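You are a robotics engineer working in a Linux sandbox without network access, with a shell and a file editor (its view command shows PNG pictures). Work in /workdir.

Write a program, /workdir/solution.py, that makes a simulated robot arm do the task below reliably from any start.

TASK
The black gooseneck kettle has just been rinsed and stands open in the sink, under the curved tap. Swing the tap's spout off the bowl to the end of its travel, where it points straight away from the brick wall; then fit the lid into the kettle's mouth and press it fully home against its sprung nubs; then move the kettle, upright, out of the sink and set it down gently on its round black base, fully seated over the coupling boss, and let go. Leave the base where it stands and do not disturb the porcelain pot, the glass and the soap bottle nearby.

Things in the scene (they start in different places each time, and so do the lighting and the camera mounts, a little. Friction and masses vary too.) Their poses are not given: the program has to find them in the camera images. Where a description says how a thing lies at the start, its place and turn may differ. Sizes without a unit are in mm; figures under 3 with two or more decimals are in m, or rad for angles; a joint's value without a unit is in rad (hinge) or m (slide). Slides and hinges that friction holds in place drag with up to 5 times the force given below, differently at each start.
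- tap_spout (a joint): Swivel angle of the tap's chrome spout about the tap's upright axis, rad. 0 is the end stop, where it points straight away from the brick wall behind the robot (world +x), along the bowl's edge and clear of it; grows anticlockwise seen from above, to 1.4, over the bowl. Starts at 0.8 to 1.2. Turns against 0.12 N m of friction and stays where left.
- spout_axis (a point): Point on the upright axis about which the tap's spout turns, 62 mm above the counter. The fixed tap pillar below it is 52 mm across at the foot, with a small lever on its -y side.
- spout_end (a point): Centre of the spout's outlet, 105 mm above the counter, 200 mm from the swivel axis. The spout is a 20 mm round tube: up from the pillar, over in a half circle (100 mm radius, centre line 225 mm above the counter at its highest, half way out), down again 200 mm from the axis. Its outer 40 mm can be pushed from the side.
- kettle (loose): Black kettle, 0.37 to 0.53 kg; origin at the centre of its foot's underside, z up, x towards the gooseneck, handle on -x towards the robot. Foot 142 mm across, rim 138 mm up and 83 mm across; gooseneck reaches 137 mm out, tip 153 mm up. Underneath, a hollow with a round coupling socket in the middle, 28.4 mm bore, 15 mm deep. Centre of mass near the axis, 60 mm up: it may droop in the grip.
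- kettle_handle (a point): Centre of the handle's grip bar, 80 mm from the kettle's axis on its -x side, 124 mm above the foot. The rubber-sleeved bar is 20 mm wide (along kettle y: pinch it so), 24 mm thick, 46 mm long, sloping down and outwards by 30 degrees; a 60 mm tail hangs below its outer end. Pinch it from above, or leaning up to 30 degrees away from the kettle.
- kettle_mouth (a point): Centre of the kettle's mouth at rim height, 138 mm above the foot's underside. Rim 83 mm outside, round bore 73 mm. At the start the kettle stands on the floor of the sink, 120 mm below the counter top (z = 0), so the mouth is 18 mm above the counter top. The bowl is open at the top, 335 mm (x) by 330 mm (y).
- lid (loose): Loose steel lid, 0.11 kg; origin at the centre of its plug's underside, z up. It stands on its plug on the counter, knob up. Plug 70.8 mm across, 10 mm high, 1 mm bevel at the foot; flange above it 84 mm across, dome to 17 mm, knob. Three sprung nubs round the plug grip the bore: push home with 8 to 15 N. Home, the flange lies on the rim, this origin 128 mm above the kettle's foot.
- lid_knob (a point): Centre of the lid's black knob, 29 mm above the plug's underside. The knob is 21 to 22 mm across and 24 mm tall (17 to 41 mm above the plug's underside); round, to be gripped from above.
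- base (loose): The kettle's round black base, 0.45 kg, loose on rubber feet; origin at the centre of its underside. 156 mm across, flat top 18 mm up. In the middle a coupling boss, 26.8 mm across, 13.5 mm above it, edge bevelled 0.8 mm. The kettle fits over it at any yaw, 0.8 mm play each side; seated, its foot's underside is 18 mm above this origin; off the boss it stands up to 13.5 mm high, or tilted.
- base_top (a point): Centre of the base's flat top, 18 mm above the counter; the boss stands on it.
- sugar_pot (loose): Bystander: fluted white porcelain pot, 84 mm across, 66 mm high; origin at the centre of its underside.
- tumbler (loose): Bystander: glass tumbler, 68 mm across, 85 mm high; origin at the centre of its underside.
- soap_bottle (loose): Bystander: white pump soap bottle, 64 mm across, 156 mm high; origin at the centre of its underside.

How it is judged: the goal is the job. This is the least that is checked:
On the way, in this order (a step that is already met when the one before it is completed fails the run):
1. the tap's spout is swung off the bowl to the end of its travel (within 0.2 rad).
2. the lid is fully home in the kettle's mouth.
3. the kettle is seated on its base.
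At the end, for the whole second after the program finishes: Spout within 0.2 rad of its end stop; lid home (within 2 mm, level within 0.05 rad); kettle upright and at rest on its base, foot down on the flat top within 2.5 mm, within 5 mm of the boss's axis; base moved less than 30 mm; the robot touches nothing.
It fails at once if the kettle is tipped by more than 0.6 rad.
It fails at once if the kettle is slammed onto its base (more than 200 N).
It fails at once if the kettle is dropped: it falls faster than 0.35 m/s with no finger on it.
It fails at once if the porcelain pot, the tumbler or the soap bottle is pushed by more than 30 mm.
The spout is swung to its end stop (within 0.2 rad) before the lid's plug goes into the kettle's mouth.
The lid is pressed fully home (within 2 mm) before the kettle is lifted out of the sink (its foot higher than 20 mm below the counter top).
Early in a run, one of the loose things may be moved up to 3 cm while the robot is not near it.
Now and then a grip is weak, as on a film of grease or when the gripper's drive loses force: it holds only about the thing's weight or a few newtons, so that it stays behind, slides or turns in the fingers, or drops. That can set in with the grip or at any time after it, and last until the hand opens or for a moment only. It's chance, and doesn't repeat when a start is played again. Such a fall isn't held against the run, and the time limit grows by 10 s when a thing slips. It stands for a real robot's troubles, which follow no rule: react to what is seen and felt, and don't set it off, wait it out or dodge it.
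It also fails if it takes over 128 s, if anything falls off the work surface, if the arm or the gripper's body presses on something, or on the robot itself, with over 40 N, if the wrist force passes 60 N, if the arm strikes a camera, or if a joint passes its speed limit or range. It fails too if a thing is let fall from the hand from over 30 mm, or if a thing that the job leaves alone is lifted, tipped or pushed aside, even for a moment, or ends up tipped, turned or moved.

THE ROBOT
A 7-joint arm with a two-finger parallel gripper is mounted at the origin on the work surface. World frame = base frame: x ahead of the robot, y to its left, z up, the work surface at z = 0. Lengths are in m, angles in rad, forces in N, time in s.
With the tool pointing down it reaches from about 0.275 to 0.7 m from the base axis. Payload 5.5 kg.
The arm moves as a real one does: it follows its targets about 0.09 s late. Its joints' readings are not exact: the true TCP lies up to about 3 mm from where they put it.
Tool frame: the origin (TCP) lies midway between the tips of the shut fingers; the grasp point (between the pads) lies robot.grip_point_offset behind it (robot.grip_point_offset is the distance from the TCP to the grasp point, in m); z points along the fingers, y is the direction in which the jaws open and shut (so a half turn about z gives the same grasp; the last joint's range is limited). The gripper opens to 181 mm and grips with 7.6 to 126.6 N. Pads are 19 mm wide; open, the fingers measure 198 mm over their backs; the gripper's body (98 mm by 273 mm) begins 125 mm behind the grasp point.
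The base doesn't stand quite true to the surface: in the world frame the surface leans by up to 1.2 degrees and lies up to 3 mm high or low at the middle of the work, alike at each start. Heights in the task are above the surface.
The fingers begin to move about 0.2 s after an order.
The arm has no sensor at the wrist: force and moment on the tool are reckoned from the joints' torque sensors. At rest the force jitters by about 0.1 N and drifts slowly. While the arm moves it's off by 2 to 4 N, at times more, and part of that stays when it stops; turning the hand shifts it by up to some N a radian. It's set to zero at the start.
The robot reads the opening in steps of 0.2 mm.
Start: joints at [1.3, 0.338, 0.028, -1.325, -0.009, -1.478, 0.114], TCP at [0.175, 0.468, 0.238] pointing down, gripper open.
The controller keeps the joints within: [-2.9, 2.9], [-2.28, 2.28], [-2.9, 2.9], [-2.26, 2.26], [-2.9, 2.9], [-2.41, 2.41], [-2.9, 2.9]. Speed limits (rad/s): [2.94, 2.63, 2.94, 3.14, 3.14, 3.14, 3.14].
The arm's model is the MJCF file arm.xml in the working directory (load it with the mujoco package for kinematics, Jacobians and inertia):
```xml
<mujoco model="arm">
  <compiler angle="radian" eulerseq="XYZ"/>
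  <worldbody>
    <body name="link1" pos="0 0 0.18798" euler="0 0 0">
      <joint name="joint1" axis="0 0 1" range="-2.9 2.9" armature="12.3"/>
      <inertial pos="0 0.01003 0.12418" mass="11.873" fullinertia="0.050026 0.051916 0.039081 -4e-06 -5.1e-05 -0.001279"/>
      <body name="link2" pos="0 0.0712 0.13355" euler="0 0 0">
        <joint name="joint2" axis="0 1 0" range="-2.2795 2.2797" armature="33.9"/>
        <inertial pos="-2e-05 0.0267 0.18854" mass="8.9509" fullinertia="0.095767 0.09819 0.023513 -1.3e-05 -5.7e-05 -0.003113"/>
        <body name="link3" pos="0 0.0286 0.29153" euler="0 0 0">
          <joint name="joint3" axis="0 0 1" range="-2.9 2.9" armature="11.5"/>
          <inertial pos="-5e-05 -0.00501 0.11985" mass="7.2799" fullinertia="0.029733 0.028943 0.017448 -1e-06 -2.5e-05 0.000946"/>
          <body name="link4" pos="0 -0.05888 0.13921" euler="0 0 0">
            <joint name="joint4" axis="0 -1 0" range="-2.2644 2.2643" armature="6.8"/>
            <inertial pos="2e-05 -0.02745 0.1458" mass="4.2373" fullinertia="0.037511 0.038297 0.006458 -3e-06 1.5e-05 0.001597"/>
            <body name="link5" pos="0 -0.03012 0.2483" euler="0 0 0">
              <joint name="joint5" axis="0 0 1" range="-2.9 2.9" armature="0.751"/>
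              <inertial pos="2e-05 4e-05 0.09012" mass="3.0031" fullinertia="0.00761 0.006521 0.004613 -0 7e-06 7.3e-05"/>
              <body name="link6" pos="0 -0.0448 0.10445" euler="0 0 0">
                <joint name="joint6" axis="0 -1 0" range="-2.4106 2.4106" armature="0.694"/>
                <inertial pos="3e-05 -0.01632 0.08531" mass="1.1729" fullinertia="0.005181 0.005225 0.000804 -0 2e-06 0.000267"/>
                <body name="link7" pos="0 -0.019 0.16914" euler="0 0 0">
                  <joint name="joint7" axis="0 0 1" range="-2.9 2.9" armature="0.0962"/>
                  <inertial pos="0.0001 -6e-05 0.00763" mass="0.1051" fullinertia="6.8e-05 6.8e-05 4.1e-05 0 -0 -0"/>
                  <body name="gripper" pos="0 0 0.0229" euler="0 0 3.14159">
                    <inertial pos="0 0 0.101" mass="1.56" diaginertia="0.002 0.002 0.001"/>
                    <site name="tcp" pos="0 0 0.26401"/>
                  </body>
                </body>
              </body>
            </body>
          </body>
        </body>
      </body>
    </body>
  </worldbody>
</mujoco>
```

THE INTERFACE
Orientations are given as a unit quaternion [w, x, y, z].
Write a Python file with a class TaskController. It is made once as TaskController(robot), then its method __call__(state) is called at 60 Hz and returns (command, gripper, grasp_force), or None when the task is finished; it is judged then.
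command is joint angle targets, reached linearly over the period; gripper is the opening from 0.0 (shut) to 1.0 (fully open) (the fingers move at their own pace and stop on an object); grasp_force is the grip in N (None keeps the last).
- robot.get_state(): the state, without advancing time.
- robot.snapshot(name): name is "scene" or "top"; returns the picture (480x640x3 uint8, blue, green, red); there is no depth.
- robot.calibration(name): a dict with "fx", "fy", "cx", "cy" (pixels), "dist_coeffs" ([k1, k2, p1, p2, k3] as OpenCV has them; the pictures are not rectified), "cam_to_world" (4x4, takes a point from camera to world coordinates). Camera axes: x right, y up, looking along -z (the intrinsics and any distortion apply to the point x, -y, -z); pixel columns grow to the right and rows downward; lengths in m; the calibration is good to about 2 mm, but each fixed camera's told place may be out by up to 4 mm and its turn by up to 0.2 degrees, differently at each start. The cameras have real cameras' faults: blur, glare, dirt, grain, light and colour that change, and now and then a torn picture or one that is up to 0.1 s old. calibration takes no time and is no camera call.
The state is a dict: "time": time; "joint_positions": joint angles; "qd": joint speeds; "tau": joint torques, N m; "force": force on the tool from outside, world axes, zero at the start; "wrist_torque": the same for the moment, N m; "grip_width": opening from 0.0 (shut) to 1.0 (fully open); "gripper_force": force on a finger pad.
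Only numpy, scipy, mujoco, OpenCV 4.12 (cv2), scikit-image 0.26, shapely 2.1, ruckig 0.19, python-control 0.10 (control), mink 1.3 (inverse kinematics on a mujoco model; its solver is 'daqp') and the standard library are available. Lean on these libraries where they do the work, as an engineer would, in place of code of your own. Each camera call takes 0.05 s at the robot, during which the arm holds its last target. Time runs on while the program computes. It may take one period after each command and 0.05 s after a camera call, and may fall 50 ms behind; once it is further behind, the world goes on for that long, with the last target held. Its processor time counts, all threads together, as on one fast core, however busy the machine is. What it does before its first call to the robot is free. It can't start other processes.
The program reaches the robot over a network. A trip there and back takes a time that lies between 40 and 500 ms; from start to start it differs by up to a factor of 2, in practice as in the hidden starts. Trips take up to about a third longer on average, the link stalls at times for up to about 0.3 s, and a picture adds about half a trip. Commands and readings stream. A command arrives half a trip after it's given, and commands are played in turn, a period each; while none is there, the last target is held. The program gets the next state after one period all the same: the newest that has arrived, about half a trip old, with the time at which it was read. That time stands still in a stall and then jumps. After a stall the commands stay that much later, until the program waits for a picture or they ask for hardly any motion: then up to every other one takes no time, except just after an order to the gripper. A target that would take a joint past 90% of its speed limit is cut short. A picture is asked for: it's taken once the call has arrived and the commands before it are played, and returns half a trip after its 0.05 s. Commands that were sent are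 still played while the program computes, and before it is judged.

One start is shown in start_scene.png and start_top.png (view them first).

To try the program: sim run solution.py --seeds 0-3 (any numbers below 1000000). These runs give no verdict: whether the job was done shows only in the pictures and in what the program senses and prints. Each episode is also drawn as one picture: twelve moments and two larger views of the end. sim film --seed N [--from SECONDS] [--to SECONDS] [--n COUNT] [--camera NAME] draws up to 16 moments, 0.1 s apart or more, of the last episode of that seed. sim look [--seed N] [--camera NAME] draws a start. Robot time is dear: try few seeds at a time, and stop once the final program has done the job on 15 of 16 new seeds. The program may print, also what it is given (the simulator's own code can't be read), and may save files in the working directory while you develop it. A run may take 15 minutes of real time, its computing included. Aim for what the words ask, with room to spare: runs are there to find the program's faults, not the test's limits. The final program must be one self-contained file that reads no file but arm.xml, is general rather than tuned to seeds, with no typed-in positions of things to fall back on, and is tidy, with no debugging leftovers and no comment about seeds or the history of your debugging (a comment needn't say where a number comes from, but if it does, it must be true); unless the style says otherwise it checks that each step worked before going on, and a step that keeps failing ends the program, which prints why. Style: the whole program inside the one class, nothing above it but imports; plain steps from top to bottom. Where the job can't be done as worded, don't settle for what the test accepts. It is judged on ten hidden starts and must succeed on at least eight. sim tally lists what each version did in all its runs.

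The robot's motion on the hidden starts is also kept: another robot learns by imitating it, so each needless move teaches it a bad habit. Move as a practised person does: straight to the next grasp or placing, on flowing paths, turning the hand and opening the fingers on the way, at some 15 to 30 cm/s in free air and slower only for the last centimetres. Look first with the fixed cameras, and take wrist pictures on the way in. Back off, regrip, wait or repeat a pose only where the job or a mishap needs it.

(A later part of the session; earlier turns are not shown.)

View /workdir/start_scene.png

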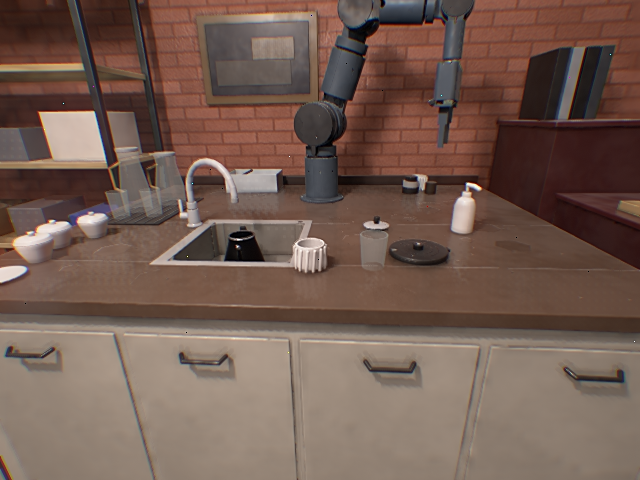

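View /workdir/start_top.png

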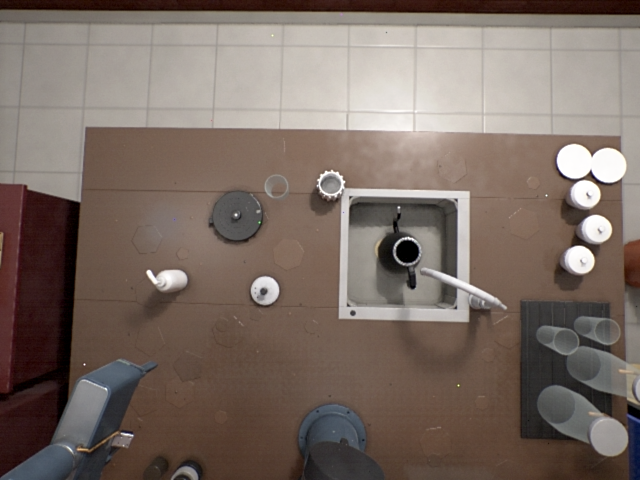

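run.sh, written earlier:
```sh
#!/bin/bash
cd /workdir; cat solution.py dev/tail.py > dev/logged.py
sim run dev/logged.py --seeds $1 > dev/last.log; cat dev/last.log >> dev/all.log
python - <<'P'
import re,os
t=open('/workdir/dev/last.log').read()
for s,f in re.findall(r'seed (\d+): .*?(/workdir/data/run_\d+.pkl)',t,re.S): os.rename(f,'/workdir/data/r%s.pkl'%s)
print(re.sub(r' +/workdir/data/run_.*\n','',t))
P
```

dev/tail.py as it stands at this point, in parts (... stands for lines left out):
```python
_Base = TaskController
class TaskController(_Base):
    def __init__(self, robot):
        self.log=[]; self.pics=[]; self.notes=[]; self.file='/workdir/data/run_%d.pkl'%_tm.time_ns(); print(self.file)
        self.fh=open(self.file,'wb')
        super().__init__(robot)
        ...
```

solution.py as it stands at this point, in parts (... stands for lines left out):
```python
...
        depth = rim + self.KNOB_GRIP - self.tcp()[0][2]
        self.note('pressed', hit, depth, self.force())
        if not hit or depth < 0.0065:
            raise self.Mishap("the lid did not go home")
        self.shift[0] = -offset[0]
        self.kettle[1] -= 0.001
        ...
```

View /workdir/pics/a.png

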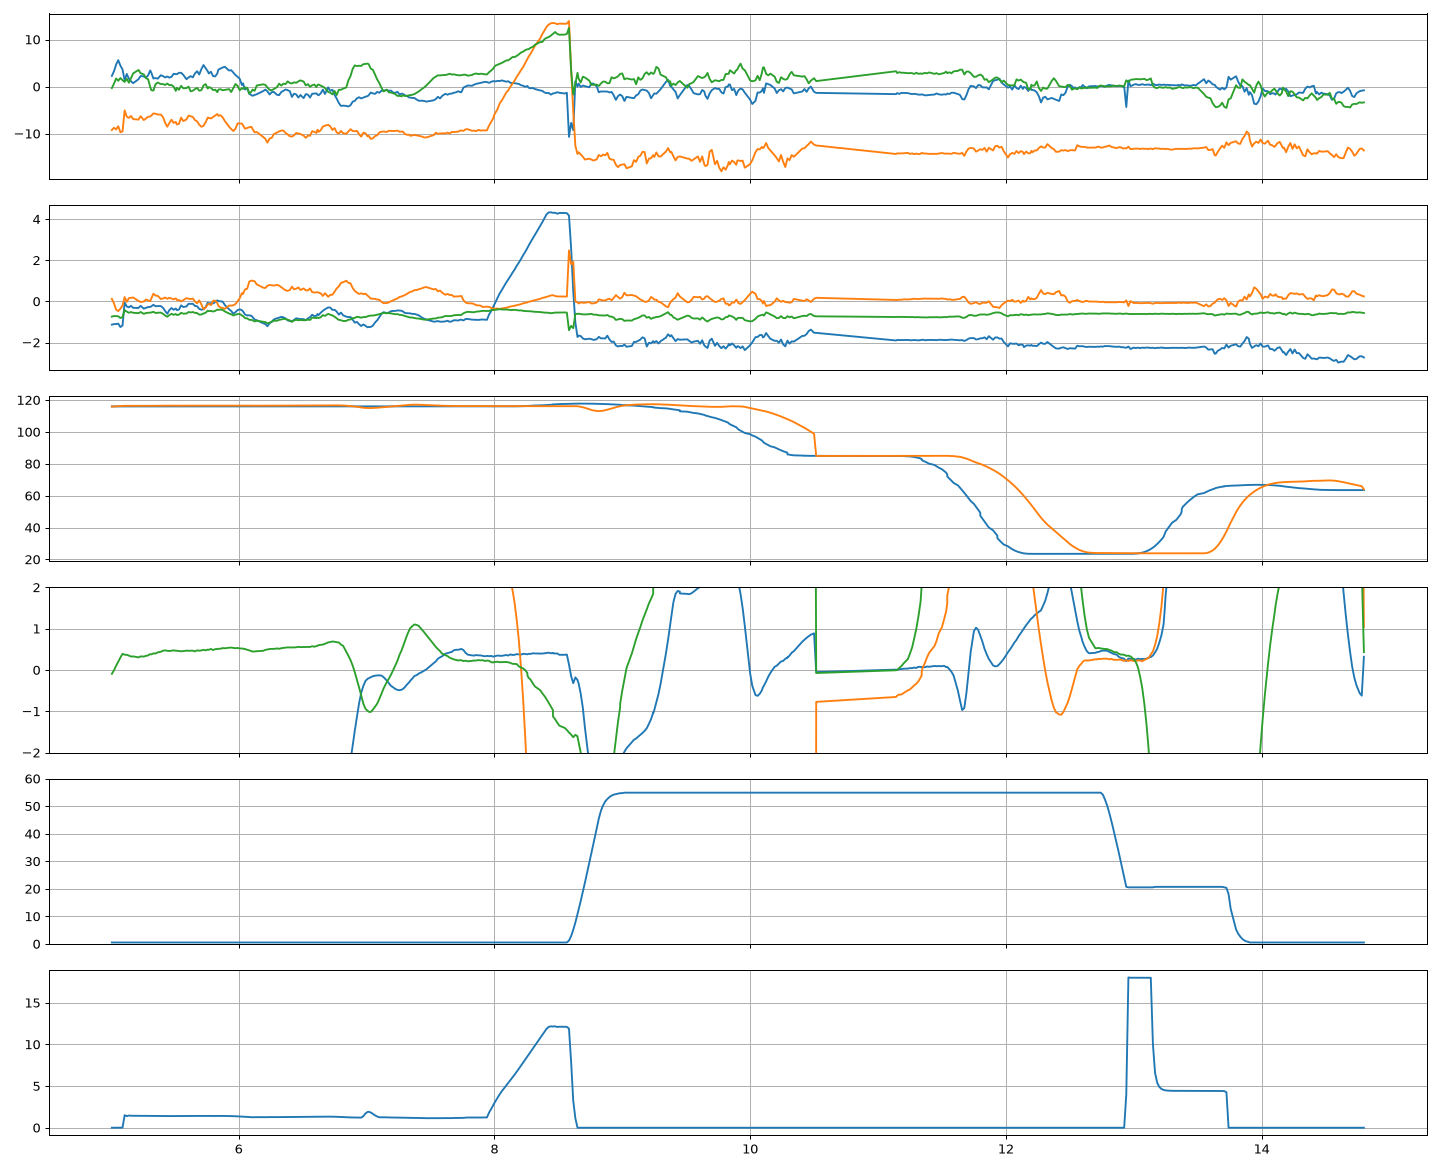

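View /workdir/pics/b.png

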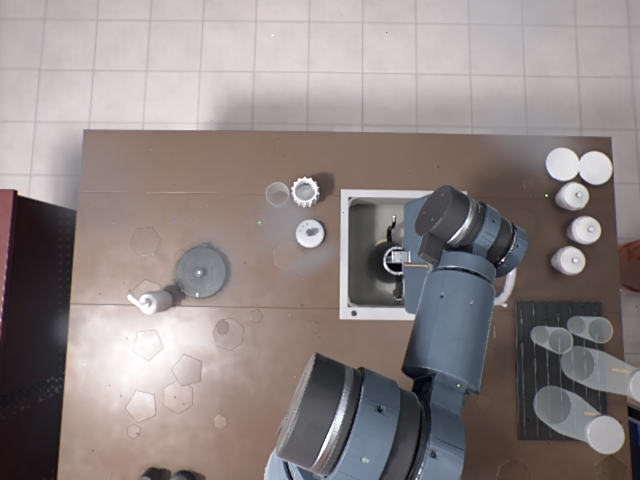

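```bash
cd /workdir; cp solution.py dev/v3.py; cat > solution.py <<'E'
from collections import deque

import cv2
import mink
import mujoco
import numpy as np
import ruckig
from scipy.interpolate import BSpline
from scipy.ndimage import gaussian_filter1d
from scipy.optimize import least_squares
from scipy.spatial.transform import Rotation


class TaskController:
    """Swings the spout aside, fits the kettle's lid and seats the kettle on its base.

    The steps are generators that yield once per control period. Places are in the
    counter's frame (z = 0 on its top). A hand pose is [x, y, z, yaw, lean]: the TCP, the
    heading of the tool's x axis, and how far the fingers point out along that heading.
    """

    DT = 1 / 60
    TRIES = 5
    FULL_OPENING = 0.181
    OPEN = 0.055

    # How the counter lies in the robot's frame.
    COUNTER_NORMAL = (0.005, 0.006, 1.0)
    COUNTER_HEIGHT = 0.0005

    # Sizes of the things.
    SINK_FLOOR = -0.120
    TAP_TO_SINK_EDGE = 0.385
    FOOT_RADIUS = 0.071
    RIM = 0.138
    RIM_RADIUS = 0.0385
    FLANGE = 0.011
    FLANGE_RADIUS = 0.0423
    FLANGE_ON_KETTLE = 0.139
    PLUG_RADIUS = 0.0354
    BAR_HEIGHT = 0.124
    BASE_TOP = 0.018
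    BOSS_TOP = 0.0315

    # Grips: the TCP above the lid's underside, above the kettle's foot and behind its axis.
    KNOB_GRIP = 0.0235
    BAR_GRIP = 0.107
    BAR_BEHIND = 0.0775
    SIDEWAYS = -np.pi / 2
    PUSH_LEAN = 0.33
    HANDLE_LEAN = 0.15
    LID_TILT = 0.25
    YAW_ON_BASE = 0.15

    class Mishap(Exception):
        """Something went wrong that another try may mend."""

    class Failure(Exception):
        """The job cannot go on."""

    def __init__(self, robot):
        cv2.setNumThreads(1)
        self.robot = robot
        normal = np.array(self.COUNTER_NORMAL) / np.linalg.norm(self.COUNTER_NORMAL)
        self.frame = Rotation.align_vectors([normal], [[0, 0, 1]])[0].as_matrix()
        self.origin = np.array([0, 0, self.COUNTER_HEIGHT])

        self.model = mujoco.MjModel.from_xml_path("arm.xml")
        self.data = mujoco.MjData(self.model)
        self.arm = mink.Configuration(self.model)
        self.reach = mink.FrameTask("tcp", "site", 1.0, 1.0)
        self.posture = mink.PostureTask(self.model, [1e-4, 1e-4, 0.02, 1e-4, 1e-4, 1e-4, 1e-4])
        self.limits = [mink.ConfigurationLimit(self.model)]

        self.cameras = {name: robot.calibration(name) for name in ("top", "scene")}
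        self.pictures = {}
        self.state = robot.get_state()
        self.history = deque([self.state], maxlen=60)
        self.arm.update(self.state["joint_positions"])
        self.posture.set_target(self.arm.q)
        position = self.tcp()
        heading = self.data.site("tcp").xmat[[0, 3]]
        self.pose = np.r_[position, np.arctan2(heading[1], heading[0]), 0.0]
        self.opening, self.squeeze = self.FULL_OPENING, 20.0
        self.held = None
        self.pressed_twice = False
        self.steps = self.job()

    def __call__(self, state):
        self.state = state
        self.history.append(state)
        try:
            next(self.steps)
        except StopIteration:
            return None
        except (self.Failure, self.Mishap) as reason:
            print("Stopped:", reason)
            return None
        return self.arm.q.copy(), self.opening / self.FULL_OPENING, self.squeeze

    # ------------------------------------------------------------------ the job

    def job(self):
        self.survey()

        for _ in range(self.TRIES):
            felt_stop = yield from self.swing_spout()
            yield from self.approach_lid()
            if self.spout_is_aside(felt_stop):
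                break
            print("Again: the spout is not at its end stop")
        else:
            raise self.Failure("the spout will not go to its end stop")

        for _ in range(self.TRIES):
            try:
                yield from self.put_lid_on()
                yield from self.take_handle("scene", "top")
                self.check_lid()
                break
            except self.Mishap as mishap:
                print("Again:", mishap)
                yield from self.give_up_lid()
                yield from self.approach_lid()
        else:
            raise self.Failure("the lid will not go home")

        for _ in range(self.TRIES):
            try:
                if self.held is None:
                    yield from self.take_handle("top")
                yield from self.carry_kettle()
                yield from self.seat_kettle()
                yield from self.leave_kettle()
                break
            except self.Mishap as mishap:
                print("Again:", mishap)
                yield from self.give_up_kettle()
                if self.kettle_is_seated():
                    break
        else:
            raise self.Failure("the kettle will not sit on its base")
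        print("Done: spout at its stop, lid home, kettle seated")

    def survey(self):
        """Find the things from the start pose."""
        self.look("top", "scene")
        self.kettle = self.sight(self.find_open_kettle)
        self.kettle_level = self.SINK_FLOOR
        self.lid, _ = self.sight(lambda: self.find_lid([self.FLANGE]))
        self.base = self.sight(self.find_base)
        self.tap = self.sight(self.find_tap)
        self.sink_edge = self.tap[1] + self.TAP_TO_SINK_EDGE

        # Things are placed by the top camera. `shift` takes its places to the arm's:
        # to begin with it splits the difference between the two cameras.
        x, y, _ = self.kettle
        rim, quality = self.fit([("scene", "grey", "ridge", lambda p: self.circle([x, *p], self.RIM_RADIUS))],
                                [y, self.SINK_FLOOR + self.RIM], (4, 2, 1.5))
        self.shift = np.array([0, (rim[0] - y) / 2 if quality > 0.3 else 0])
        self.rim_from_side = rim if quality > 0.3 else None
        self.rim_from_top = y

    # ------------------------------------------------------------------ the spout

    def swing_spout(self):
        """Push the outlet round with the shut fingers; tell whether the end stop was felt."""
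        def beside(angle, gap, z=0.116):
            place = self.tap[:2] + 0.197 * self.unit(angle) + (0.016 + gap) * self.unit(angle + np.pi / 2)
            return [*place, z, angle + self.SIDEWAYS, self.PUSH_LEAN]

        start = self.tap[2]
        sweep = [beside(angle, 0) for angle in np.linspace(start, 0.025, 7)]
        self.opening = 0.0
        yield from self.move([beside(start, 0.08, 0.14), beside(start, 0.025)] + sweep,
                             [0.3, 0.2, 0.1, 0.15, 0.18, 0.18, 0.18, 0.15, 0.08])
        return (yield from self.creep([0, -1, 0], 0.024, 0.005, 4.5))

    def spout_is_aside(self, felt_stop):
        angles = np.arange(-0.1, 1.45, 0.01)
        match = self.tube_match("top", self.spout(*self.tap[:2], angles)[:, 10:])
        self.tap[2] = angles[match.argmax()]
        return self.tap[2] < 0.12 or (felt_stop and match.max() < 0.6)

    # ------------------------------------------------------------------ the lid

    def approach_lid(self):
        """Come over the lid, leaning so that the top camera sees it, the sink and the spout."""
        hand = [self.SIDEWAYS, self.PUSH_LEAN]
        over = np.array([self.lid[0], max(self.lid[1], self.sink_edge)])
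        start = self.pose[:2]
        yield from self.move([[*(start + 0.2 * (over - start)), 0.12, *hand],
                              [*(start + 0.85 * (over - start)), 0.11, *hand],
                              [*over, 0.085, *hand]], open_on_the_way=True)
        self.look("top")

    def put_lid_on(self):
        self.lid, level = self.sight(self.find_loose_lid)
        on_kettle = level > 0
        if not on_kettle:
            self.kettle = self.sight(self.find_open_kettle)
        yield from self.take_knob(level)
        if not on_kettle:
            yield from self.tip_lid_in()
            yield from self.press_lid(0.0055)
        elif np.linalg.norm(self.lid - self.kettle[:2]) < 0.006 and not self.pressed_twice:
            self.pressed_twice = True
            yield from self.press_lid(0.0)
        else:
            raise self.Mishap("the lid lies askew on the kettle")
        yield from self.release()

    def take_knob(self, level):
        at = self.lid + self.shift
        path = [[*at, max(level, 0) + 0.055, self.SIDEWAYS, 0.03], [*at, level + self.KNOB_GRIP, self.SIDEWAYS, 0]]
        if np.linalg.norm(at - self.pose[:2]) > 0.04:
            path.insert(0, [*at, 0.1, self.SIDEWAYS, 0.1])
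        yield from self.move(path, 0.18)
        self.opening, self.squeeze = 0.0, 18.0
        yield from self.confirm_grip("knob")

    def tip_lid_in(self):
        """Dip the plug's low edge into the mouth, bring it up to the bore's wall and level it."""
        rim, tilt, yaw = self.SINK_FLOOR + self.RIM, self.LID_TILT, self.SIDEWAYS
        hover = np.r_[self.kettle[:2] + self.shift + [0, 0.03], rim + 0.022 + self.KNOB_GRIP]
        lift = [[*self.pose[:2], z, yaw, 0] for z in (0.04, hover[2]) if z > self.pose[2] + 0.02]
        yield from self.move(lift + [[*(hover + [0, 0.05, 0.005]), yaw, -tilt], [*hover, yaw, -tilt]], 0.25, self.grip_trouble)
        yield from self.wait(0.15)
        self.look("top")
        offset = self.sight(self.find_held_lid)
        self.shift[0] = -offset[0]

        def dipped(back, depth, angle):
            toe = np.r_[self.kettle[:2] - offset + [0, back - self.PLUG_RADIUS], rim - depth]
            return [*(toe + Rotation.from_euler("x", angle).apply([0, self.PLUG_RADIUS, self.KNOB_GRIP])), yaw, -angle]

        rest = self.force()
        yield from self.move([dipped(0.008, -0.006, tilt), dipped(0.007, 0.001, tilt), dipped(0.002, 0.0035, 0.95 * tilt),
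                              dipped(-0.003, 0.004, 0.8 * tilt), dipped(-0.003, 0.004, 0.5 * tilt),
                              dipped(-0.002, 0.0045, 0.2 * tilt), dipped(-0.001, 0.0055, 0)],
                             [0.07, 0.03, 0.03, 0.05, 0.07, 0.07, 0.05],
                             lambda: self.force(4)[2] - rest[2] > 22 and "the lid caught on the rim")
        self.kettle[1] -= 0.001

    def press_lid(self, inserted):
        """Press past the nubs until the flange is felt on the rim."""
        rest = self.force(60)
        felt = yield from self.creep([0, 0, -1], 0.012 - inserted if inserted else 0, 0.0025, 18, rest)
        if not felt:
            # If the knob slides up the pads, the fingertips come to press on the dome.
            felt = yield from self.creep([0, 0, -1], 0.016, 0.0013, 18, rest)
        depth = self.SINK_FLOOR + self.RIM + self.KNOB_GRIP - self.tcp()[2]
        if not felt or (inserted and depth < 0.0065):
            raise self.Mishap("the lid did not go home")

    def check_lid(self):
        """With the hand at the handle, see that the lid lies centred and flat on the rim."""
        seen, _ = self.sight(lambda: self.find_lid([self.SINK_FLOOR + self.FLANGE_ON_KETTLE], self.kettle[:2], 0.015))
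        if self.rim_from_side is not None:
            y, z = self.rim_from_side + [seen[1] - self.rim_from_top, 0.003]
            flange, quality = self.fit([("scene", "cool", "bright", lambda p: self.circle([seen[0], *p], self.FLANGE_RADIUS))],
                                       [y, z], (3, 2, 1.25))
            if quality > 0.45 and flange[1] - z > (0.006 if self.pressed_twice else 0.0035):
                raise self.Mishap("the lid stands proud of the rim")

    def give_up_lid(self):
        """Stand the lid on the counter if it is still in the fingers, and open them."""
        x, y, z, yaw, lean = self.pose
        if self.held == "knob" and self.width() > 0.012:
            spot = [x, max(y, self.sink_edge + 0.05)]
            path = [[x, y, max(z, 0.045) + 0.03, yaw, lean], [*spot, 0.075, yaw, 0]] if spot[1] > y + 0.02 else []
            self.squeeze = self.squeeze if path else 9.0
            yield from self.move(path + [[*spot, self.KNOB_GRIP + 0.01, yaw, 0]], 0.2)
            self.squeeze = 9.0
            yield from self.move([[*spot, self.KNOB_GRIP, yaw, 0]], 0.02)
            self.lid = spot - self.shift
        yield from self.release()
        if self.pose[2] < 0.06:
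            yield from self.move([[*self.pose[:2], 0.075, *self.pose[3:]]])

    # ------------------------------------------------------------------ the kettle

    def take_handle(self, *cameras):
        """Pinch the handle's bar, and take pictures while the fingers close."""
        hand = [self.kettle[2], self.HANDLE_LEAN]
        heading = self.unit(self.kettle[2])
        grasp = np.r_[self.kettle[:2] + self.shift - self.BAR_BEHIND * heading, self.kettle_level + self.BAR_GRIP]
        above = grasp + np.r_[-0.012 * heading, 0.08]
        if self.pose[2] < above[2]:
            path = [self.pose + [0, 0, 0.04, 0, 0], [*above, *hand]]
        else:
            path = [[*above[:2], self.pose[2], *hand], [*above, *hand]]
        yield from self.move(path + [[*grasp, *hand]], [0.28, 0.28, 0.12])
        self.opening, self.squeeze = 0.0, 120.0
        yield
        self.look(*cameras)
        yield from self.confirm_grip("handle")

    def carry_kettle(self):
        """Lift the kettle and bring it, low and on the robot's side, over the boss."""
        start, yaw = self.pose.copy(), self.YAW_ON_BASE
        askew = self.kettle_level > 0
        if not askew:
            self.base = self.sight(self.find_base)
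        goal = (self.parking_spot() if askew else self.base) + self.shift - self.BAR_BEHIND * self.unit(yaw)
        hover = self.BAR_GRIP + self.BOSS_TOP + 0.014
        lift = [[*start[:2], z, *start[3:]] for z in np.linspace(start[2], hover + 0.01, 5)[1:]]
        middle = (start + [*goal, 0, yaw, start[4]]) / 2
        middle[[0, 2]] = middle[0] - 0.03, hover + 0.005
        yield from self.move(lift + [middle, [*goal, hover, yaw, start[4]]], [0.07, 0.2, 0.24, 0.24, 0.24, 0.2], self.grip_trouble)
        if askew:
            raise self.Mishap("the kettle was taken up askew and has to stand level first")
        yield from self.wait(0.2)
        self.look("top")

    def seat_kettle(self):
        """Centre the kettle by its lid, lower the socket over the boss and feel the foot land."""
        tcp, hand = self.tcp(), self.pose[3:]
        if trouble := self.grip_trouble():
            raise self.Mishap(trouble)
        seen, _ = self.sight(lambda: self.find_lid([tcp[2] - self.BAR_GRIP + self.FLANGE_ON_KETTLE], self.base, 0.025))
        at = tcp[:2] + self.base - seen
        entry, seat = self.BAR_GRIP + self.BOSS_TOP, self.BAR_GRIP + self.BASE_TOP
        yield from self.move([[*at, entry + 0.009, *hand], [*at, entry + 0.002, *hand]], 0.025)
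        rest = self.force()
        if (yield from self.creep([0, 0, -1], self.pose[2] - seat - 0.002, 0.006, 8, rest)):
            if self.tcp()[2] > entry + 0.004:
                raise self.Mishap("the kettle hangs askew in the fingers")
            if self.tcp()[2] > entry - 0.005:
                yield from self.feel_for_boss(at, rest)
                yield from self.creep([0, 0, -1], self.pose[2] - seat - 0.002, 0.005, 14, rest)
        yield from self.creep([0, 0, -1], self.pose[2] - seat + 0.005, 0.0015, 8, rest)
        if self.tcp()[2] > seat + 0.004:
            raise self.Mishap("the kettle sticks on the boss")

    def feel_for_boss(self, centre, rest):
        """Slide the socket over the boss in a widening spiral, lightly loaded, until it sinks."""
        touch, hand = self.tcp()[2], self.pose[3:]
        self.command([*centre, touch, *hand])
        yield from self.wait(0.4)
        angle = 0.0
        while self.tcp()[2] > touch - 0.0015:
            radius = 0.001 + 0.0014 * angle / (2 * np.pi)
            if radius > 0.006:
                raise self.Mishap("the kettle's socket does not find the boss")
            angle += 0.007 * self.DT / radius
            load = self.force(3)[2] - rest[2]
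            z = self.pose[2] + np.clip(0.0004 * (load - 9), -0.003, 0.003) * self.DT
            self.command([*(centre + radius * self.unit(angle)), z, *hand])
            yield
        self.command([*self.tcp()[:2], *self.pose[2:]])

    def leave_kettle(self):
        yield from self.release()
        yield from self.move([self.pose + np.r_[-0.012 * self.unit(self.pose[3]), 0.07, 0, 0]], 0.2)
        self.look("top")
        if not self.kettle_is_seated():
            raise self.Mishap("the kettle does not stand centred on its base")

    def kettle_is_seated(self):
        """Off the boss the kettle leans, which carries its lid well off the base's axis."""
        try:
            seen, _ = self.find_lid([self.BASE_TOP + self.FLANGE_ON_KETTLE], self.base, 0.02)
        except self.Mishap:
            return False
        return np.linalg.norm(seen - self.base) < 0.005

    def give_up_kettle(self):
        """Put the kettle down if it is still in the fingers, stand back and find it afresh."""
        if self.held == "handle" and self.width() > 0.012:
            yield from self.set_kettle_down()
        yield from self.release()
        x, y, z, yaw, lean = self.pose
        yield from self.move([[x, y, max(z + 0.08, 0.24), yaw, lean], [0.32, y / 2, 0.28, 0, 0]])
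        self.look("top")
        self.kettle, self.kettle_level = self.sight(self.find_shut_kettle)

    def set_kettle_down(self):
        """Ease the grip to a hinge and lower the kettle about the front edge of its foot."""
        heading, hand = self.unit(self.pose[3]), self.pose[3:]
        axis = self.pose[:2] + self.BAR_BEHIND * heading
        in_sink = axis[1] < self.sink_edge - 0.02
        level = self.SINK_FLOOR if in_sink else self.BASE_TOP if np.linalg.norm(axis - self.base) < 0.12 else 0.0
        strut = complex(self.BAR_BEHIND + self.FOOT_RADIUS, self.BAR_HEIGHT)
        rise = np.clip(self.pose[2] - level - self.BAR_GRIP, 0, 0.068)
        tilt = np.arcsin((self.BAR_HEIGHT + rise) / abs(strut)) - np.angle(strut)
        arc = strut * np.exp(1j * np.linspace(tilt, 0, 4))
        if in_sink:
            edge = self.kettle[:2] + self.shift + self.FOOT_RADIUS * heading
        else:
            edge = self.pose[:2] + arc[0].real * heading
            edge[1] = max(edge[1], self.sink_edge + 0.06)
        self.squeeze = 10.0
        path = [[*(edge - p.real * heading), level + p.imag - self.BAR_HEIGHT + self.BAR_GRIP, *hand] for p in arc]
        yield from self.move([[*path[0][:2], *self.pose[2:]]] + path, [0.15, 0.1, 0.08, 0.06, 0.03])

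    def parking_spot(self):
        """A place on the counter beside the sink, as far from the base as may be."""
        spots = np.array([[x, self.sink_edge + 0.085] for x in (self.tap[0] + 0.04, self.tap[0] + 0.16)])
        return spots[np.linalg.norm(spots - self.base, axis=1).argmax()]

    # ------------------------------------------------------------------ hand and arm

    @staticmethod
    def unit(angle):
        return np.array([np.cos(angle), np.sin(angle)])

    def tcp(self):
        """Where the joints' readings put the TCP."""
        self.data.qpos[:] = self.state["joint_positions"]
        mujoco.mj_kinematics(self.model, self.data)
        return self.frame.T @ (self.data.site("tcp").xpos - self.origin)

    def recent(self, key, count):
        return [state[key] for state in list(self.history)[-count:]]

    def force(self, count=30):
        return np.mean(self.recent("force", count), axis=0)

    def width(self):
        return self.state["grip_width"] * self.FULL_OPENING

    def grip_trouble(self):
        if self.width() < 0.012:
            return f"the {self.held} slipped out of the fingers"
        if max(self.recent("gripper_force", 4)) < 0.5 * self.squeeze:
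            return f"the grip on the {self.held} went weak"
        return None

    def confirm_grip(self, part):
        """Wait for the closing fingers to bear on the part."""
        for _ in range(round(1.5 / self.DT)):
            yield
            if 0.016 < self.width() < 0.026 and min(self.recent("gripper_force", 4)) > 0.7 * self.squeeze:
                self.held = part
                return
            if self.width() < 0.012:
                break
        raise self.Mishap(f"the fingers got no firm hold of the {part}")

    def release(self):
        self.held, self.opening = None, self.OPEN
        for _ in range(round(2 / self.DT)):
            if self.width() > 0.024:
                break
            yield

    def command(self, pose):
        self.pose = np.array(pose, float)
        rotation = self.frame @ Rotation.from_euler("ZYX", [pose[3], -pose[4], np.pi]).as_matrix()
        self.reach.set_target(mink.SE3.from_rotation_and_translation(
            mink.SO3.from_matrix(rotation), self.frame @ self.pose[:3] + self.origin))
        for _ in range(2):
            step = mink.solve_ik(self.arm, [self.reach, self.posture], 1.0, "daqp", 1e-6, limits=self.limits)
            self.arm.integrate_inplace(step, 1.0)

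    def wait(self, seconds):
        for _ in range(round(seconds / self.DT)):
            yield

    def move(self, poses, speeds=0.28, trouble=None, open_on_the_way=False):
        """Follow a spline that is steered by the poses and ends at the last of them.

        `speeds` holds one speed in all or one per pose. If `trouble()` names a reason,
        the arm brakes and a mishap is raised.
        """
        speeds = np.broadcast_to(speeds, len(poses))
        points = np.c_[np.vstack([self.pose, poses]), np.r_[speeds[0], speeds]]
        degree = min(2, len(poses))
        curve = BSpline(np.r_[[0] * degree, np.linspace(0, 1, len(points) - degree + 1), [1] * degree], points, degree)

        # Time along the curve at the wanted speed, slower in tight bends. Turning counts as travel.
        u = np.linspace(0, 1, 401)
        samples = curve(u)
        strides = np.diff(samples[:, :5], axis=0) * [1, 1, 1, 0.15, 0.3]
        lengths = np.linalg.norm(strides, axis=1) + 1e-9
        bend = np.linalg.norm(np.gradient(strides / lengths[:, None], axis=0), axis=1) / lengths
        slowness = np.maximum(1 / samples[1:, 5], np.sqrt(bend / (4 * samples[1:, 5])))
        clock = np.r_[0, np.cumsum(gaussian_filter1d(lengths * slowness, 6))]

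        timer, plan, now = ruckig.Ruckig(1, self.DT), ruckig.InputParameter(1), ruckig.OutputParameter(1)
        plan.target_position = [clock[-1]]
        plan.max_velocity, plan.max_acceleration, plan.max_jerk = [1.0], [3.0], [15.0]
        reason, result = None, ruckig.Result.Working
        while result == ruckig.Result.Working:
            if trouble and not reason and (reason := trouble()):
                plan.control_interface = ruckig.ControlInterface.Velocity
                plan.max_acceleration, plan.max_jerk = [6.0], [60.0]
            result = timer.update(plan, now)
            now.pass_to_input(plan)
            self.command(curve(np.interp(now.new_position[0], clock, u))[:5])
            if open_on_the_way and now.new_position[0] > 0.1:
                self.opening = self.OPEN
            yield
        if reason:
            raise self.Mishap(reason)

    def creep(self, direction, distance, speed, limit, rest=None):
        """Advance slowly; tell whether the opposing force came to exceed `rest` by `limit`.

        The arm is stiff and its readings are late, so the speed sets the peak force.
        The hand waits while the link stalls.
        """
        direction = np.array(direction, float)
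        rest = self.force() if rest is None else rest
        while (rest - self.force(2)) @ direction < limit:
            if distance <= 0:
                return False
            if np.ptp(self.recent("time", 6)) > 0:
                self.command(self.pose + np.r_[direction * speed * self.DT, 0, 0])
                distance -= speed * self.DT
            yield
        return True

    # ------------------------------------------------------------------ finding the things

    def sight(self, finder):
        """Run a finder, on fresh pictures if it fails."""
        for _ in range(2):
            try:
                return finder()
            except self.Mishap:
                self.look("top")
        return finder()

    def find_open_kettle(self):
        """x, y and yaw of the kettle in the sink, from its bright rim round the dark mouth."""
        rim = self.SINK_FLOOR + self.RIM
        at, score = self.search("grey", [(0.0365, rim, 0.5), (0.0415, rim, -0.25), (self.FOOT_RADIUS, self.SINK_FLOOR + 0.005, 0.25)])
        if score < 0.33:
            raise self.Mishap("the kettle's mouth is not to be seen")
        (x, y, _), _ = self.fit([("top", "grey", "ridge", lambda p: self.circle([p[0], p[1], rim - 0.002], p[2]))], [*at, self.RIM_RADIUS])
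        return np.array([x, y, self.find_kettle_yaw([x, y, self.SINK_FLOOR])])

    def find_shut_kettle(self):
        """The kettle with its lid on, and the level on which it stands."""
        at, z = self.find_lid([level + self.FLANGE_ON_KETTLE for level in (self.SINK_FLOOR, 0.0)])
        level = z - self.FLANGE_ON_KETTLE
        if at[1] > self.sink_edge:
            level = self.BASE_TOP if np.linalg.norm(at - self.base) < 0.145 else 0.0
            at, _ = self.find_lid([level + self.FLANGE_ON_KETTLE], at, 0.05)
        return np.array([*at, self.find_kettle_yaw([*at, level])]), level

    def find_kettle_yaw(self, foot):
        """Match the dark handle, the dark gooseneck and its bright tip."""
        bar = np.linspace(-0.096, -0.066, 10)
        r = np.r_[bar, 0.074, 0.080, 0.086, 0.108, 0.112, 0.116, 0.128, 0.131, 0.134]
        z = np.r_[self.BAR_HEIGHT + (bar + 0.08) * np.tan(np.pi / 6), 0.030, 0.033, 0.038, 0.130, 0.139, 0.145, [0.153] * 3]
        half_width = np.r_[[0.012] * 10, [0.006] * 6, [0.004] * 3]
        dark = np.r_[[1] * 16, [-1] * 3]
        yaw = np.arange(-1.2, 1.2, 0.005)[:, None]

        def shade(side):
            points = np.stack([r * np.cos(yaw) - side * np.sin(yaw), r * np.sin(yaw) + side * np.cos(yaw), z + 0 * yaw], -1)
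            return self.sample(self.pictures["top"]["grey"], self.project("top", points + foot))

        edges = np.array([dark * (shade(s * (half_width + 0.003)) - shade(s * (half_width - 0.003))) for s in (-1, 1)])
        score = np.tanh(edges / np.percentile(abs(edges), 95)).mean((0, 2))
        return yaw[gaussian_filter1d(score, 2).argmax(), 0]

    def find_lid(self, heights, *window):
        """The bright flange with its dark knob, and the one of the heights that fits best."""
        matches = [(*self.search("cool", [(self.FLANGE_RADIUS, z, -0.6), (0.011, z + 0.025, 0.4)], *window), z) for z in heights]
        at, score, z = max(matches, key=lambda match: match[1])
        if score < (0.35 if window else 0.5):
            raise self.Mishap("the lid is not to be seen, knob up")
        flange, _ = self.fit([("top", "cool", "bright", lambda p: self.circle([p[0], p[1], z], p[2]))], [*at, self.FLANGE_RADIUS])
        return flange[:2], z

    def find_loose_lid(self):
        """The lid and the level of its underside: on the counter, in the sink or on the kettle."""
        at, z = self.find_lid([self.FLANGE, self.SINK_FLOOR + self.FLANGE])
        if at[1] > self.sink_edge:
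            level = 0.0
        elif z > 0 and np.linalg.norm(at - self.kettle[:2]) < 0.05:
            level = self.SINK_FLOOR + self.RIM - 0.002
        else:
            level = z - self.FLANGE
        return self.find_lid([level + self.FLANGE], at, 0.04)[0], level

    def find_held_lid(self):
        """How far the tilted lid is seen from where the joints' readings put it."""
        turn = Rotation.from_euler("x", self.LID_TILT)
        x, y, z = self.tcp() + turn.apply([0, 0, self.FLANGE - self.KNOB_GRIP])
        at, score = self.search("cool", [(self.FLANGE_RADIUS, z, -1)], [x, y] - self.shift, 0.014)
        if score < 0.3 or self.width() < 0.012:
            raise self.Mishap("the lid is not in the fingers as it should be")
        flange, _ = self.fit([("top", "cool", "bright", lambda p: turn.apply(self.circle(0, p[2])) + [p[0], p[1], z])],
                             [*at, self.FLANGE_RADIUS])
        return flange[:2] - [x, y]

    def find_base(self):
        """The boss, by its bright pin: shadows bias the base's outline, which serves only in glare."""
        at, score = self.search("warm", [(0.078, 0.012, 0.75), (0.004, self.BOSS_TOP, -0.25)], avoid=self.kettle)
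        if score < 0.35:
            raise self.Mishap("the base is not to be seen")
        outline, _ = self.fit([("top", "warm", "dark", lambda p: self.circle([p[0], p[1], 0.009], p[2]))], [*at, 0.0785])
        at, _ = self.search("grey", [(0.004, self.BOSS_TOP, -1)], outline[:2], 0.006)
        pin, quality = self.fit([("top", "grey", "bright", lambda p: self.circle([p[0], p[1], self.BOSS_TOP], p[2]))],
                                [*at, 0.004], (1.25, 1, 1))
        return pin[:2] if quality > 0.7 and pin[2] < 0.0065 else outline[:2]

    def find_tap(self):
        """x and y of the tap's axis and the spout's angle, from both cameras."""
        poses = np.reshape(np.meshgrid(self.kettle[0] + np.arange(-0.26, 0.0, 0.008),
                                       self.kettle[1] + np.arange(-0.34, -0.1, 0.008), np.arange(0.6, 1.41, 0.05)), (3, -1))
        lines = self.spout(*poses)[:, ::2]
        match = np.mean([self.tube_match(name, lines) for name in self.cameras], axis=0)
        if match.max() < 0.3:
            raise self.Mishap("the tap is not to be seen")
        tap, _ = self.fit([(name, "cool", "tube", lambda p: self.spout(*p[:3]) + [0, 0, p[3]]) for name in self.cameras],
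                          [*poses[:, match.argmax()], 0], (3, 2, 1.5))
        return tap[:3]

    # ------------------------------------------------------------------ picture tools

    def look(self, *names):
        for name in names:
            picture = self.robot.snapshot(name).astype(np.float32)
            blue, green, red = cv2.split(cv2.GaussianBlur(picture, (0, 0), 0.6))
            # Against the brown counter steel stands out in "cool" and the base in "warm".
            self.pictures[name] = {"grey": (blue + green + red) / 3, "cool": 0.6 * blue + 0.4 * green,
                                   "warm": 1.5 * red - 0.5 * green - 0.25 * blue}
        self.state = self.robot.get_state()
        self.history.append(self.state)

    def project(self, name, points):
        camera = self.cameras[name]
        pose = camera["cam_to_world"]
        local = (np.asarray(points) @ self.frame.T + self.origin - pose[:3, 3]) @ pose[:3, :3]
        x, y = -local[..., 0] / local[..., 2], local[..., 1] / local[..., 2]
        k1, k2, p1, p2, k3 = camera["dist_coeffs"]
        r2 = x * x + y * y
        gain = 1 + r2 * (k1 + r2 * (k2 + r2 * k3))
        return np.stack([camera["fx"] * (x * gain + 2 * p1 * x * y + p2 * (r2 + 2 * x * x)) + camera["cx"],
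                         camera["fy"] * (y * gain + 2 * p2 * x * y + p1 * (r2 + 2 * y * y)) + camera["cy"]], -1)

    @staticmethod
    def sample(image, pixels):
        return cv2.remap(image, pixels.astype(np.float32), None, cv2.INTER_CUBIC, borderMode=cv2.BORDER_REPLICATE)

    @staticmethod
    def circle(centre, radius):
        angle = np.linspace(0, 2 * np.pi, 60, endpoint=False)
        return np.asarray(centre) + radius * np.stack([np.cos(angle), np.sin(angle), 0 * angle], 1)

    @staticmethod
    def spout(x, y, angle):
        """Points on the spout's centre line, for one pose of the tap or for many."""
        bend = np.linspace(0, np.pi, 22)
        r = np.r_[0, 0, 0, 0.1 - 0.1 * np.cos(bend), 0.2]
        z = np.r_[0.085, 0.098, 0.111, 0.125 + 0.1 * np.sin(bend), 0.112]
        x, y, angle = (np.asarray(v)[..., None] for v in (x, y, angle))
        return np.stack(np.broadcast_arrays(x + r * np.cos(angle), y + r * np.sin(angle), z), -1)

    def tube_match(self, name, lines):
        """How well each line runs along something thin and bright, from 0 to 1."""
        image = cv2.GaussianBlur(self.pictures[name]["cool"], (0, 0), 1)
        thin = cv2.morphologyEx(image, cv2.MORPH_TOPHAT, cv2.getStructuringElement(cv2.MORPH_ELLIPSE, (13, 13)))
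        return self.sample(cv2.GaussianBlur(np.tanh(thin / 30), (0, 0), 1.5), self.project(name, lines)).mean(1)

    def search(self, channel, rings, centre=(0.5, 0.05), span=(0.3, 0.5), avoid=None):
        """The best place in the top picture for level rings about one axis, and its score.

        A ring is (radius, height, weight); the weight is positive if its inside is darker.
        By default the whole of the arm's working area is searched.
        """
        step, margin = 0.003, 0.09
        span = np.broadcast_to(span, 2)
        x, y = np.meshgrid(*[c + np.arange(-s - margin, s + margin, step) for c, s in zip(centre, span)], indexing="ij")
        score = 0
        for radius, z, weight in rings:
            plan = self.sample(self.pictures["top"][channel], self.project("top", np.stack([x, y, 0 * x + z], -1)))
            gx, gy = np.gradient(cv2.GaussianBlur(plan, (0, 0), 0.7))
            size = np.hypot(gx, gy)
            size += 2 * np.median(size) + 0.3
            half = int(radius / step) + 3
            i, j = np.mgrid[-half:half + 1, -half:half + 1]
            distance = np.hypot(i, j) + 1e-9
            ring = np.exp(-(distance - radius / step) ** 2)
            ring /= ring.sum() * distance
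            score = score + weight * (cv2.filter2D(gx / size, -1, ring * i) + cv2.filter2D(gy / size, -1, ring * j))
        score[(abs(x - centre[0]) > span[0]) | (abs(y - centre[1]) > span[1])] = -1
        if avoid is not None:
            score[np.hypot(x - avoid[0], y - avoid[1]) < 0.14] = -1
        best = score.argmax()
        return np.array([x.flat[best], y.flat[best]]), score.flat[best]

    def fit(self, curves, guess, reaches=(2.5, 1.25)):
        """Fit curves to the pictures to a fraction of a pixel; return the parameters and the share of points that agree.

        A curve is (camera, channel, kind of edge, function from the parameters to points).
        Each round looks for the edge up to its reach, in pixels, to either side.
        """
        def misses(p):
            return np.concatenate([weight * np.sum((self.project(name, shape(p)) - found) * normal, 1)
                                   for name, shape, found, normal, weight in edges])

        guess = np.array(guess, float)
        for reach in reaches:
            edges = []
            offsets = np.arange(-reach, reach + 0.01, 0.125)
            for name, channel, kind, shape in curves:
                pixels = self.project(name, shape(guess))
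                normal = np.gradient(pixels, axis=0)[:, ::-1] * [1, -1]
                normal /= np.linalg.norm(normal, axis=1, keepdims=True)
                normal *= np.sign(np.sum((pixels - pixels.mean(0)) * normal))
                tube = 3.8 if name == "top" else 2.9
                taps = {"bright": [(-0.5, 1), (0.5, -1)], "dark": [(-0.5, -1), (0.5, 1)],
                        "ridge": [(-1.8, -0.5), (0, 1), (1.8, -0.5)],
                        "tube": [(-tube - 0.5, -1), (-tube + 0.5, 1), (tube - 0.5, 1), (tube + 0.5, -1)]}[kind]
                image = self.pictures[name][channel]
                response = sum(gain * self.sample(image, pixels[:, None] + normal[:, None] * (offsets + d)[:, None])
                               for d, gain in taps)
                response = gaussian_filter1d(response, 0.7, axis=0)
                best, strength = response.argmax(1), response.max(1)
                weight = np.sqrt(np.clip(strength / max(np.percentile(strength, 75), 1.0), 0, 1))
                weight *= (best > 0) & (best < len(offsets) - 1)
                edges.append((name, shape, pixels + normal * offsets[best, None], normal, weight))
            result = least_squares(misses, guess, loss="cauchy", f_scale=0.3, x_scale=1e-3, max_nfev=15)
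            guess = result.x
        weights = np.concatenate([edge[4] for edge in edges])
        return guess, np.mean((abs(result.fun) < 0.45 * weights) & (weights > 0.4))
E
cat > dev/tail.py <<'E'


import pickle as _pk, time as _tm, sys as _sys
_Base = TaskController
class _Rob:
    def __init__(s,r,c): s.r=r; s.c=c
    def __getattr__(s,n): return getattr(s.r,n)
    def snapshot(s,n):
        p=s.r.snapshot(n); _pk.dump(('pic',n,p,s.r.get_state(),s.c.pose.copy()),s.c.fh); return p
class TaskController(_Base):
    def __init__(self, robot):
        self.file='/workdir/data/run_%d.pkl'%_tm.time_ns(); print(self.file)
        self.fh=open(self.file,'wb'); self.q=[]
        super().__init__(_Rob(robot,self))
        _pk.dump(('cal',self.cameras),self.fh)
    def note(self,*a):
        f=lambda v: v if isinstance(v,str) else str(v) if isinstance(v,(bool,np.bool_,type(None))) else np.array2string(np.round(np.array(v,float)*1000,1),suppress_small=True)
        print('%.1f'%self.state['time'],*[f(v) for v in a],' '.join(self.q)); self.q=[]
    def search(self,*a,**k):
        r=super().search(*a,**k); self.q.append('s%.2f'%r[1]); return r
    def fit(self,*a,**k):
        r=super().fit(*a,**k); self.q.append('q%.2f'%r[1]+('(dz%.1f)'%(1e3*(r[0][1]-a[1][1])) if a[0][0][0]=='scene' else '')); return r
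    def sight(self,f):
        r=super().sight(f); self.note(_sys._getframe(1).f_code.co_name,f.__name__,*(r if isinstance(r,tuple) else [r])); return r
    def find_lid(self,h,*w):
        r=super().find_lid(h,*w)
        if _sys._getframe(1).f_code.co_name=='kettle_is_seated': self.note('END',r[0]-self.base)
        return r
    def spout_is_aside(self,f):
        r=super().spout_is_aside(f); self.note('spout',f,self.tap[2]); return r
    def creep(self,d,*a):
        r=yield from super().creep(d,*a); self.note('creep',r,self.tcp(),'%s'%self.force(2).round(1)); return r
    def __call__(self,s):
        r=super().__call__(s)
        _pk.dump(('s',s,self.pose.copy(),self.tcp(),self.opening,self.squeeze,self.held),self.fh); self.fh.flush()
        return r
E
sed -i 's#cat solution.py dev/tail.py#cat solution.py dev/tail.py $2#' dev/run.sh
dev/run.sh 0-3
```

```text
seed 0: ran (37.36 s, 0.38 s of it while the program computed)
  peaks (forces smoothed over 0.04 s; joint_speed as a share of its limit): {'wrist_N': 27.43, 'joint_speed': 0.63}
  printed:
    0.8 survey find_open_kettle [ 533.8 -195.8   95. ] s0.60 q1.00
    0.8 survey <lambda> [619.1  69.9] 11. s0.91 q1.00
    0.8 survey find_base [491.1 389.2] s0.58 q0.48 s0.82 q1.00
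    0.8 survey find_tap [ 421.3 -436.3 1074.1] q0.85
    7.6 creep True [ 618.1 -419.1  116.1] [ 0.  -5.4  2. ] q0.83(dz1.8)
    10.5 spout True -10. 
    10.5 put_lid_on find_loose_lid [618.8  69.8] 0. s0.80 s0.78 q0.78 s0.73 q0.80
    10.5 put_lid_on find_open_kettle [ 533.9 -195.9   90. ] s0.59 q0.98
    15.0 tip_lid_in find_held_lid [-0.5  0.1] s0.67 q0.78
    20.1 creep True [ 534.7 -196.9   32. ] [-5.5 -5.4 17.4] 
    23.8 check_lid <lambda> [ 533.8 -196.6] 19. s0.83 q1.00
    23.8 carry_kettle find_base [491.1 389.2] q0.53(dz0.4) s0.59 q0.52 s0.83 q1.00
    29.1 seat_kettle <lambda> [491.5 390.9] 185.3 s0.81 q1.00
    32.5 creep False [415.2 374.7 129.9] [ 7.4 -5.1 -3.1] 
    33.9 creep True [415.  374.7 125.5] [ 1.9 -5.7  3. ] 
    35.9 END [-0.8  0.8] s0.80 q1.00
    Done: spout at its stop, lid home, kettle seated
seed 1: ran (36.12 s, 0.38 s of it while the program computed)
  peaks (forces smoothed over 0.04 s; joint_speed as a share of its limit): {'wrist_N': 33.15, 'joint_speed': 0.65}
  printed:
    0.7 survey find_open_kettle [ 580.4 -195.3  265. ] s0.62 q1.00
    0.7 survey <lambda> [582.1 135.9] 11. s0.95 q1.00
    0.7 survey find_base [421.  300.4] s0.73 q0.63 s0.81 q1.00
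    0.7 survey find_tap [ 413.4 -393.8  845. ] q0.52
    7.5 creep True [ 610.  -378.2  116. ] [-7.2 14.9  0.8] q0.52(dz-6.0)
    10.4 spout True -10. 
    10.4 put_lid_on find_loose_lid [581.7 136. ] 0. s0.88 s0.82 q0.83 s0.87 q0.83
    10.4 put_lid_on find_open_kettle [ 580.6 -195.2  265. ] s0.62 q1.00
    15.0 tip_lid_in find_held_lid [-1.8  3.2] s0.65 q0.85
    20.0 creep True [ 581.7 -200.    32. ] [-15.6   7.4  19.2] 
    23.6 check_lid <lambda> [ 579.3 -195. ] 19. s0.67 q0.73
    23.6 carry_kettle find_base [420.9 300.4] q0.65(dz0.3) s0.69 q0.65 s0.83 q1.00
    28.4 seat_kettle <lambda> [418.3 300. ] 185.1 s0.84 q0.98
    31.7 creep False [348.9 285.7 129.3] [-3.1 -1.3 -4.2] 
    32.7 creep True [348.7 285.6 125.9] [-8.2 -2.5  1.3] 
    34.7 END [-0.5  0.3] s0.86 q1.00
    Done: spout at its stop, lid home, kettle seated
seed 2: ran (39.97 s, 0.38 s of it while the program computed)
  peaks (forces smoothed over 0.04 s; joint_speed as a share of its limit): {'wrist_N': 37.64, 'joint_speed': 0.55}
  printed:
    1.0 survey find_open_kettle [ 528.7 -212.5 -235. ] s0.55 q1.00
    1.0 survey <lambda> [545.7  84.7] 11. s0.88 q1.00
    1.0 survey find_base [500.3 283.7] s0.58 q0.72 s0.84 q1.00
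    1.0 survey find_tap [ 413.6 -430.6  844.7] q0.62
    8.4 creep True [ 610.1 -418.   116.1] [-2.1  7.  -0.2] q0.92(dz2.4)
    11.5 spout True -20. 
    11.5 put_lid_on find_loose_lid [545.7  84.7] 0. s0.82 s0.74 q0.87 s0.80 q0.85
    11.5 put_lid_on find_open_kettle [ 528.6 -212.5 -240. ] s0.53 q1.00
    16.2 tip_lid_in find_held_lid [ 1.3 -5.6] s0.62 q0.67
    21.0 creep True [ 528.3 -207.9   33.2] [-7.6  9.  20.2] 
    24.8 check_lid <lambda> [ 533.2 -222.4] 19. s0.72 q0.95
    24.8 carry_kettle find_base [500.5 283.8] q0.18(dz5.8) s0.56 q0.67 s0.83 q1.00
    29.5 seat_kettle <lambda> [505.  285.7] 184.4 s0.74 q0.90
    31.9 creep True [418.2 270.7 138.5] [-6.4 -2.9  3.9] 
    34.6 creep False [418.1 271.4 129.5] [-0.3 -3.  -4.8] 
    36.1 creep True [418.5 270.6 125.5] [-6.3 -2.2  3.4] 
    38.5 END [0.3 0.5] s0.79 q0.92
    Done: spout at its stop, lid home, kettle seated
seed 3: ran (51.43 s, 0.65 s of it while the program computed)
  peaks (forces smoothed over 0.04 s; joint_speed as a share of its limit): {'wrist_N': 36.46, 'joint_speed': 0.62}
  printed:
    0.7 survey find_open_kettle [ 549.2 -264.2  -25. ] s0.59 q0.92
    0.7 survey <lambda> [573.4   0.8] 11. s0.88 q0.98
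    0.7 survey find_base [469.9 312.3] s0.72 q0.65 s0.81 q1.00
    0.7 survey find_tap [ 413.5 -433.4  815.2] q0.65
    8.0 creep True [ 610.  -420.7  116.1] [1.5 5.  0.3] q0.65(dz-1.4)
    10.5 spout True -40. 
    10.5 put_lid_on find_loose_lid [572.  -0.] 0. s0.61 s0.60 q0.53 s0.56 q0.52
    10.5 put_lid_on find_open_kettle [ 549.2 -264.4  -20. ] s0.57 q0.93
    Again: the grip on the knob went weak
    18.7 put_lid_on find_loose_lid [561.3   2.7] 0. s0.56 s0.60 q0.40 s0.54 q0.50
    18.7 put_lid_on find_open_kettle [ 549.2 -264.4  -25. ] s0.57 q0.93
    Again: the grip on the knob went weak
    25.2 put_lid_on find_loose_lid [565.1   2.1] 0. s0.54 s0.62 q0.37 s0.51 q0.50
    25.2 put_lid_on find_open_kettle [ 549.2 -264.4  -20. ] s0.57 q0.90
    29.5 tip_lid_in find_held_lid [ 0.3 -3. ] s0.70 q0.85
    34.7 creep False [ 548.7 -263.    31.8] [-8.3  3.9 15.2] 
    35.2 creep True [ 548.8 -263.    31.6] [-11.4   5.   26.1] 
    38.5 check_lid <lambda> [ 549.4 -266.5] 19. s0.74 q0.90
    38.5 carry_kettle find_base [469.9 312.3] q0.57(dz0.7) s0.71 q0.63 s0.82 q1.00
    43.5 seat_kettle <lambda> [468.8 312.8] 184.6 s0.85 q1.00
    46.7 creep False [394.  300.6 129.2] [ 3.6 -3.6 -5.5] 
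    48.1 creep True [393.8 300.5 125.4] [-0.2 -4.7  0.6] 
    50.0 END [-0.6  0.3] s0.84 q1.00
    Done: spout at its stop, lid home, kettle seated
seed 0 drawn, picture: /workdir/pics/film_31_0.png
seed 1 drawn, picture: /workdir/pics/film_31_1.png
seed 2 drawn, picture: /workdir/pics/film_31_2.png
seed 3 drawn, picture: /workdir/pics/film_31_3.png
4 run
```

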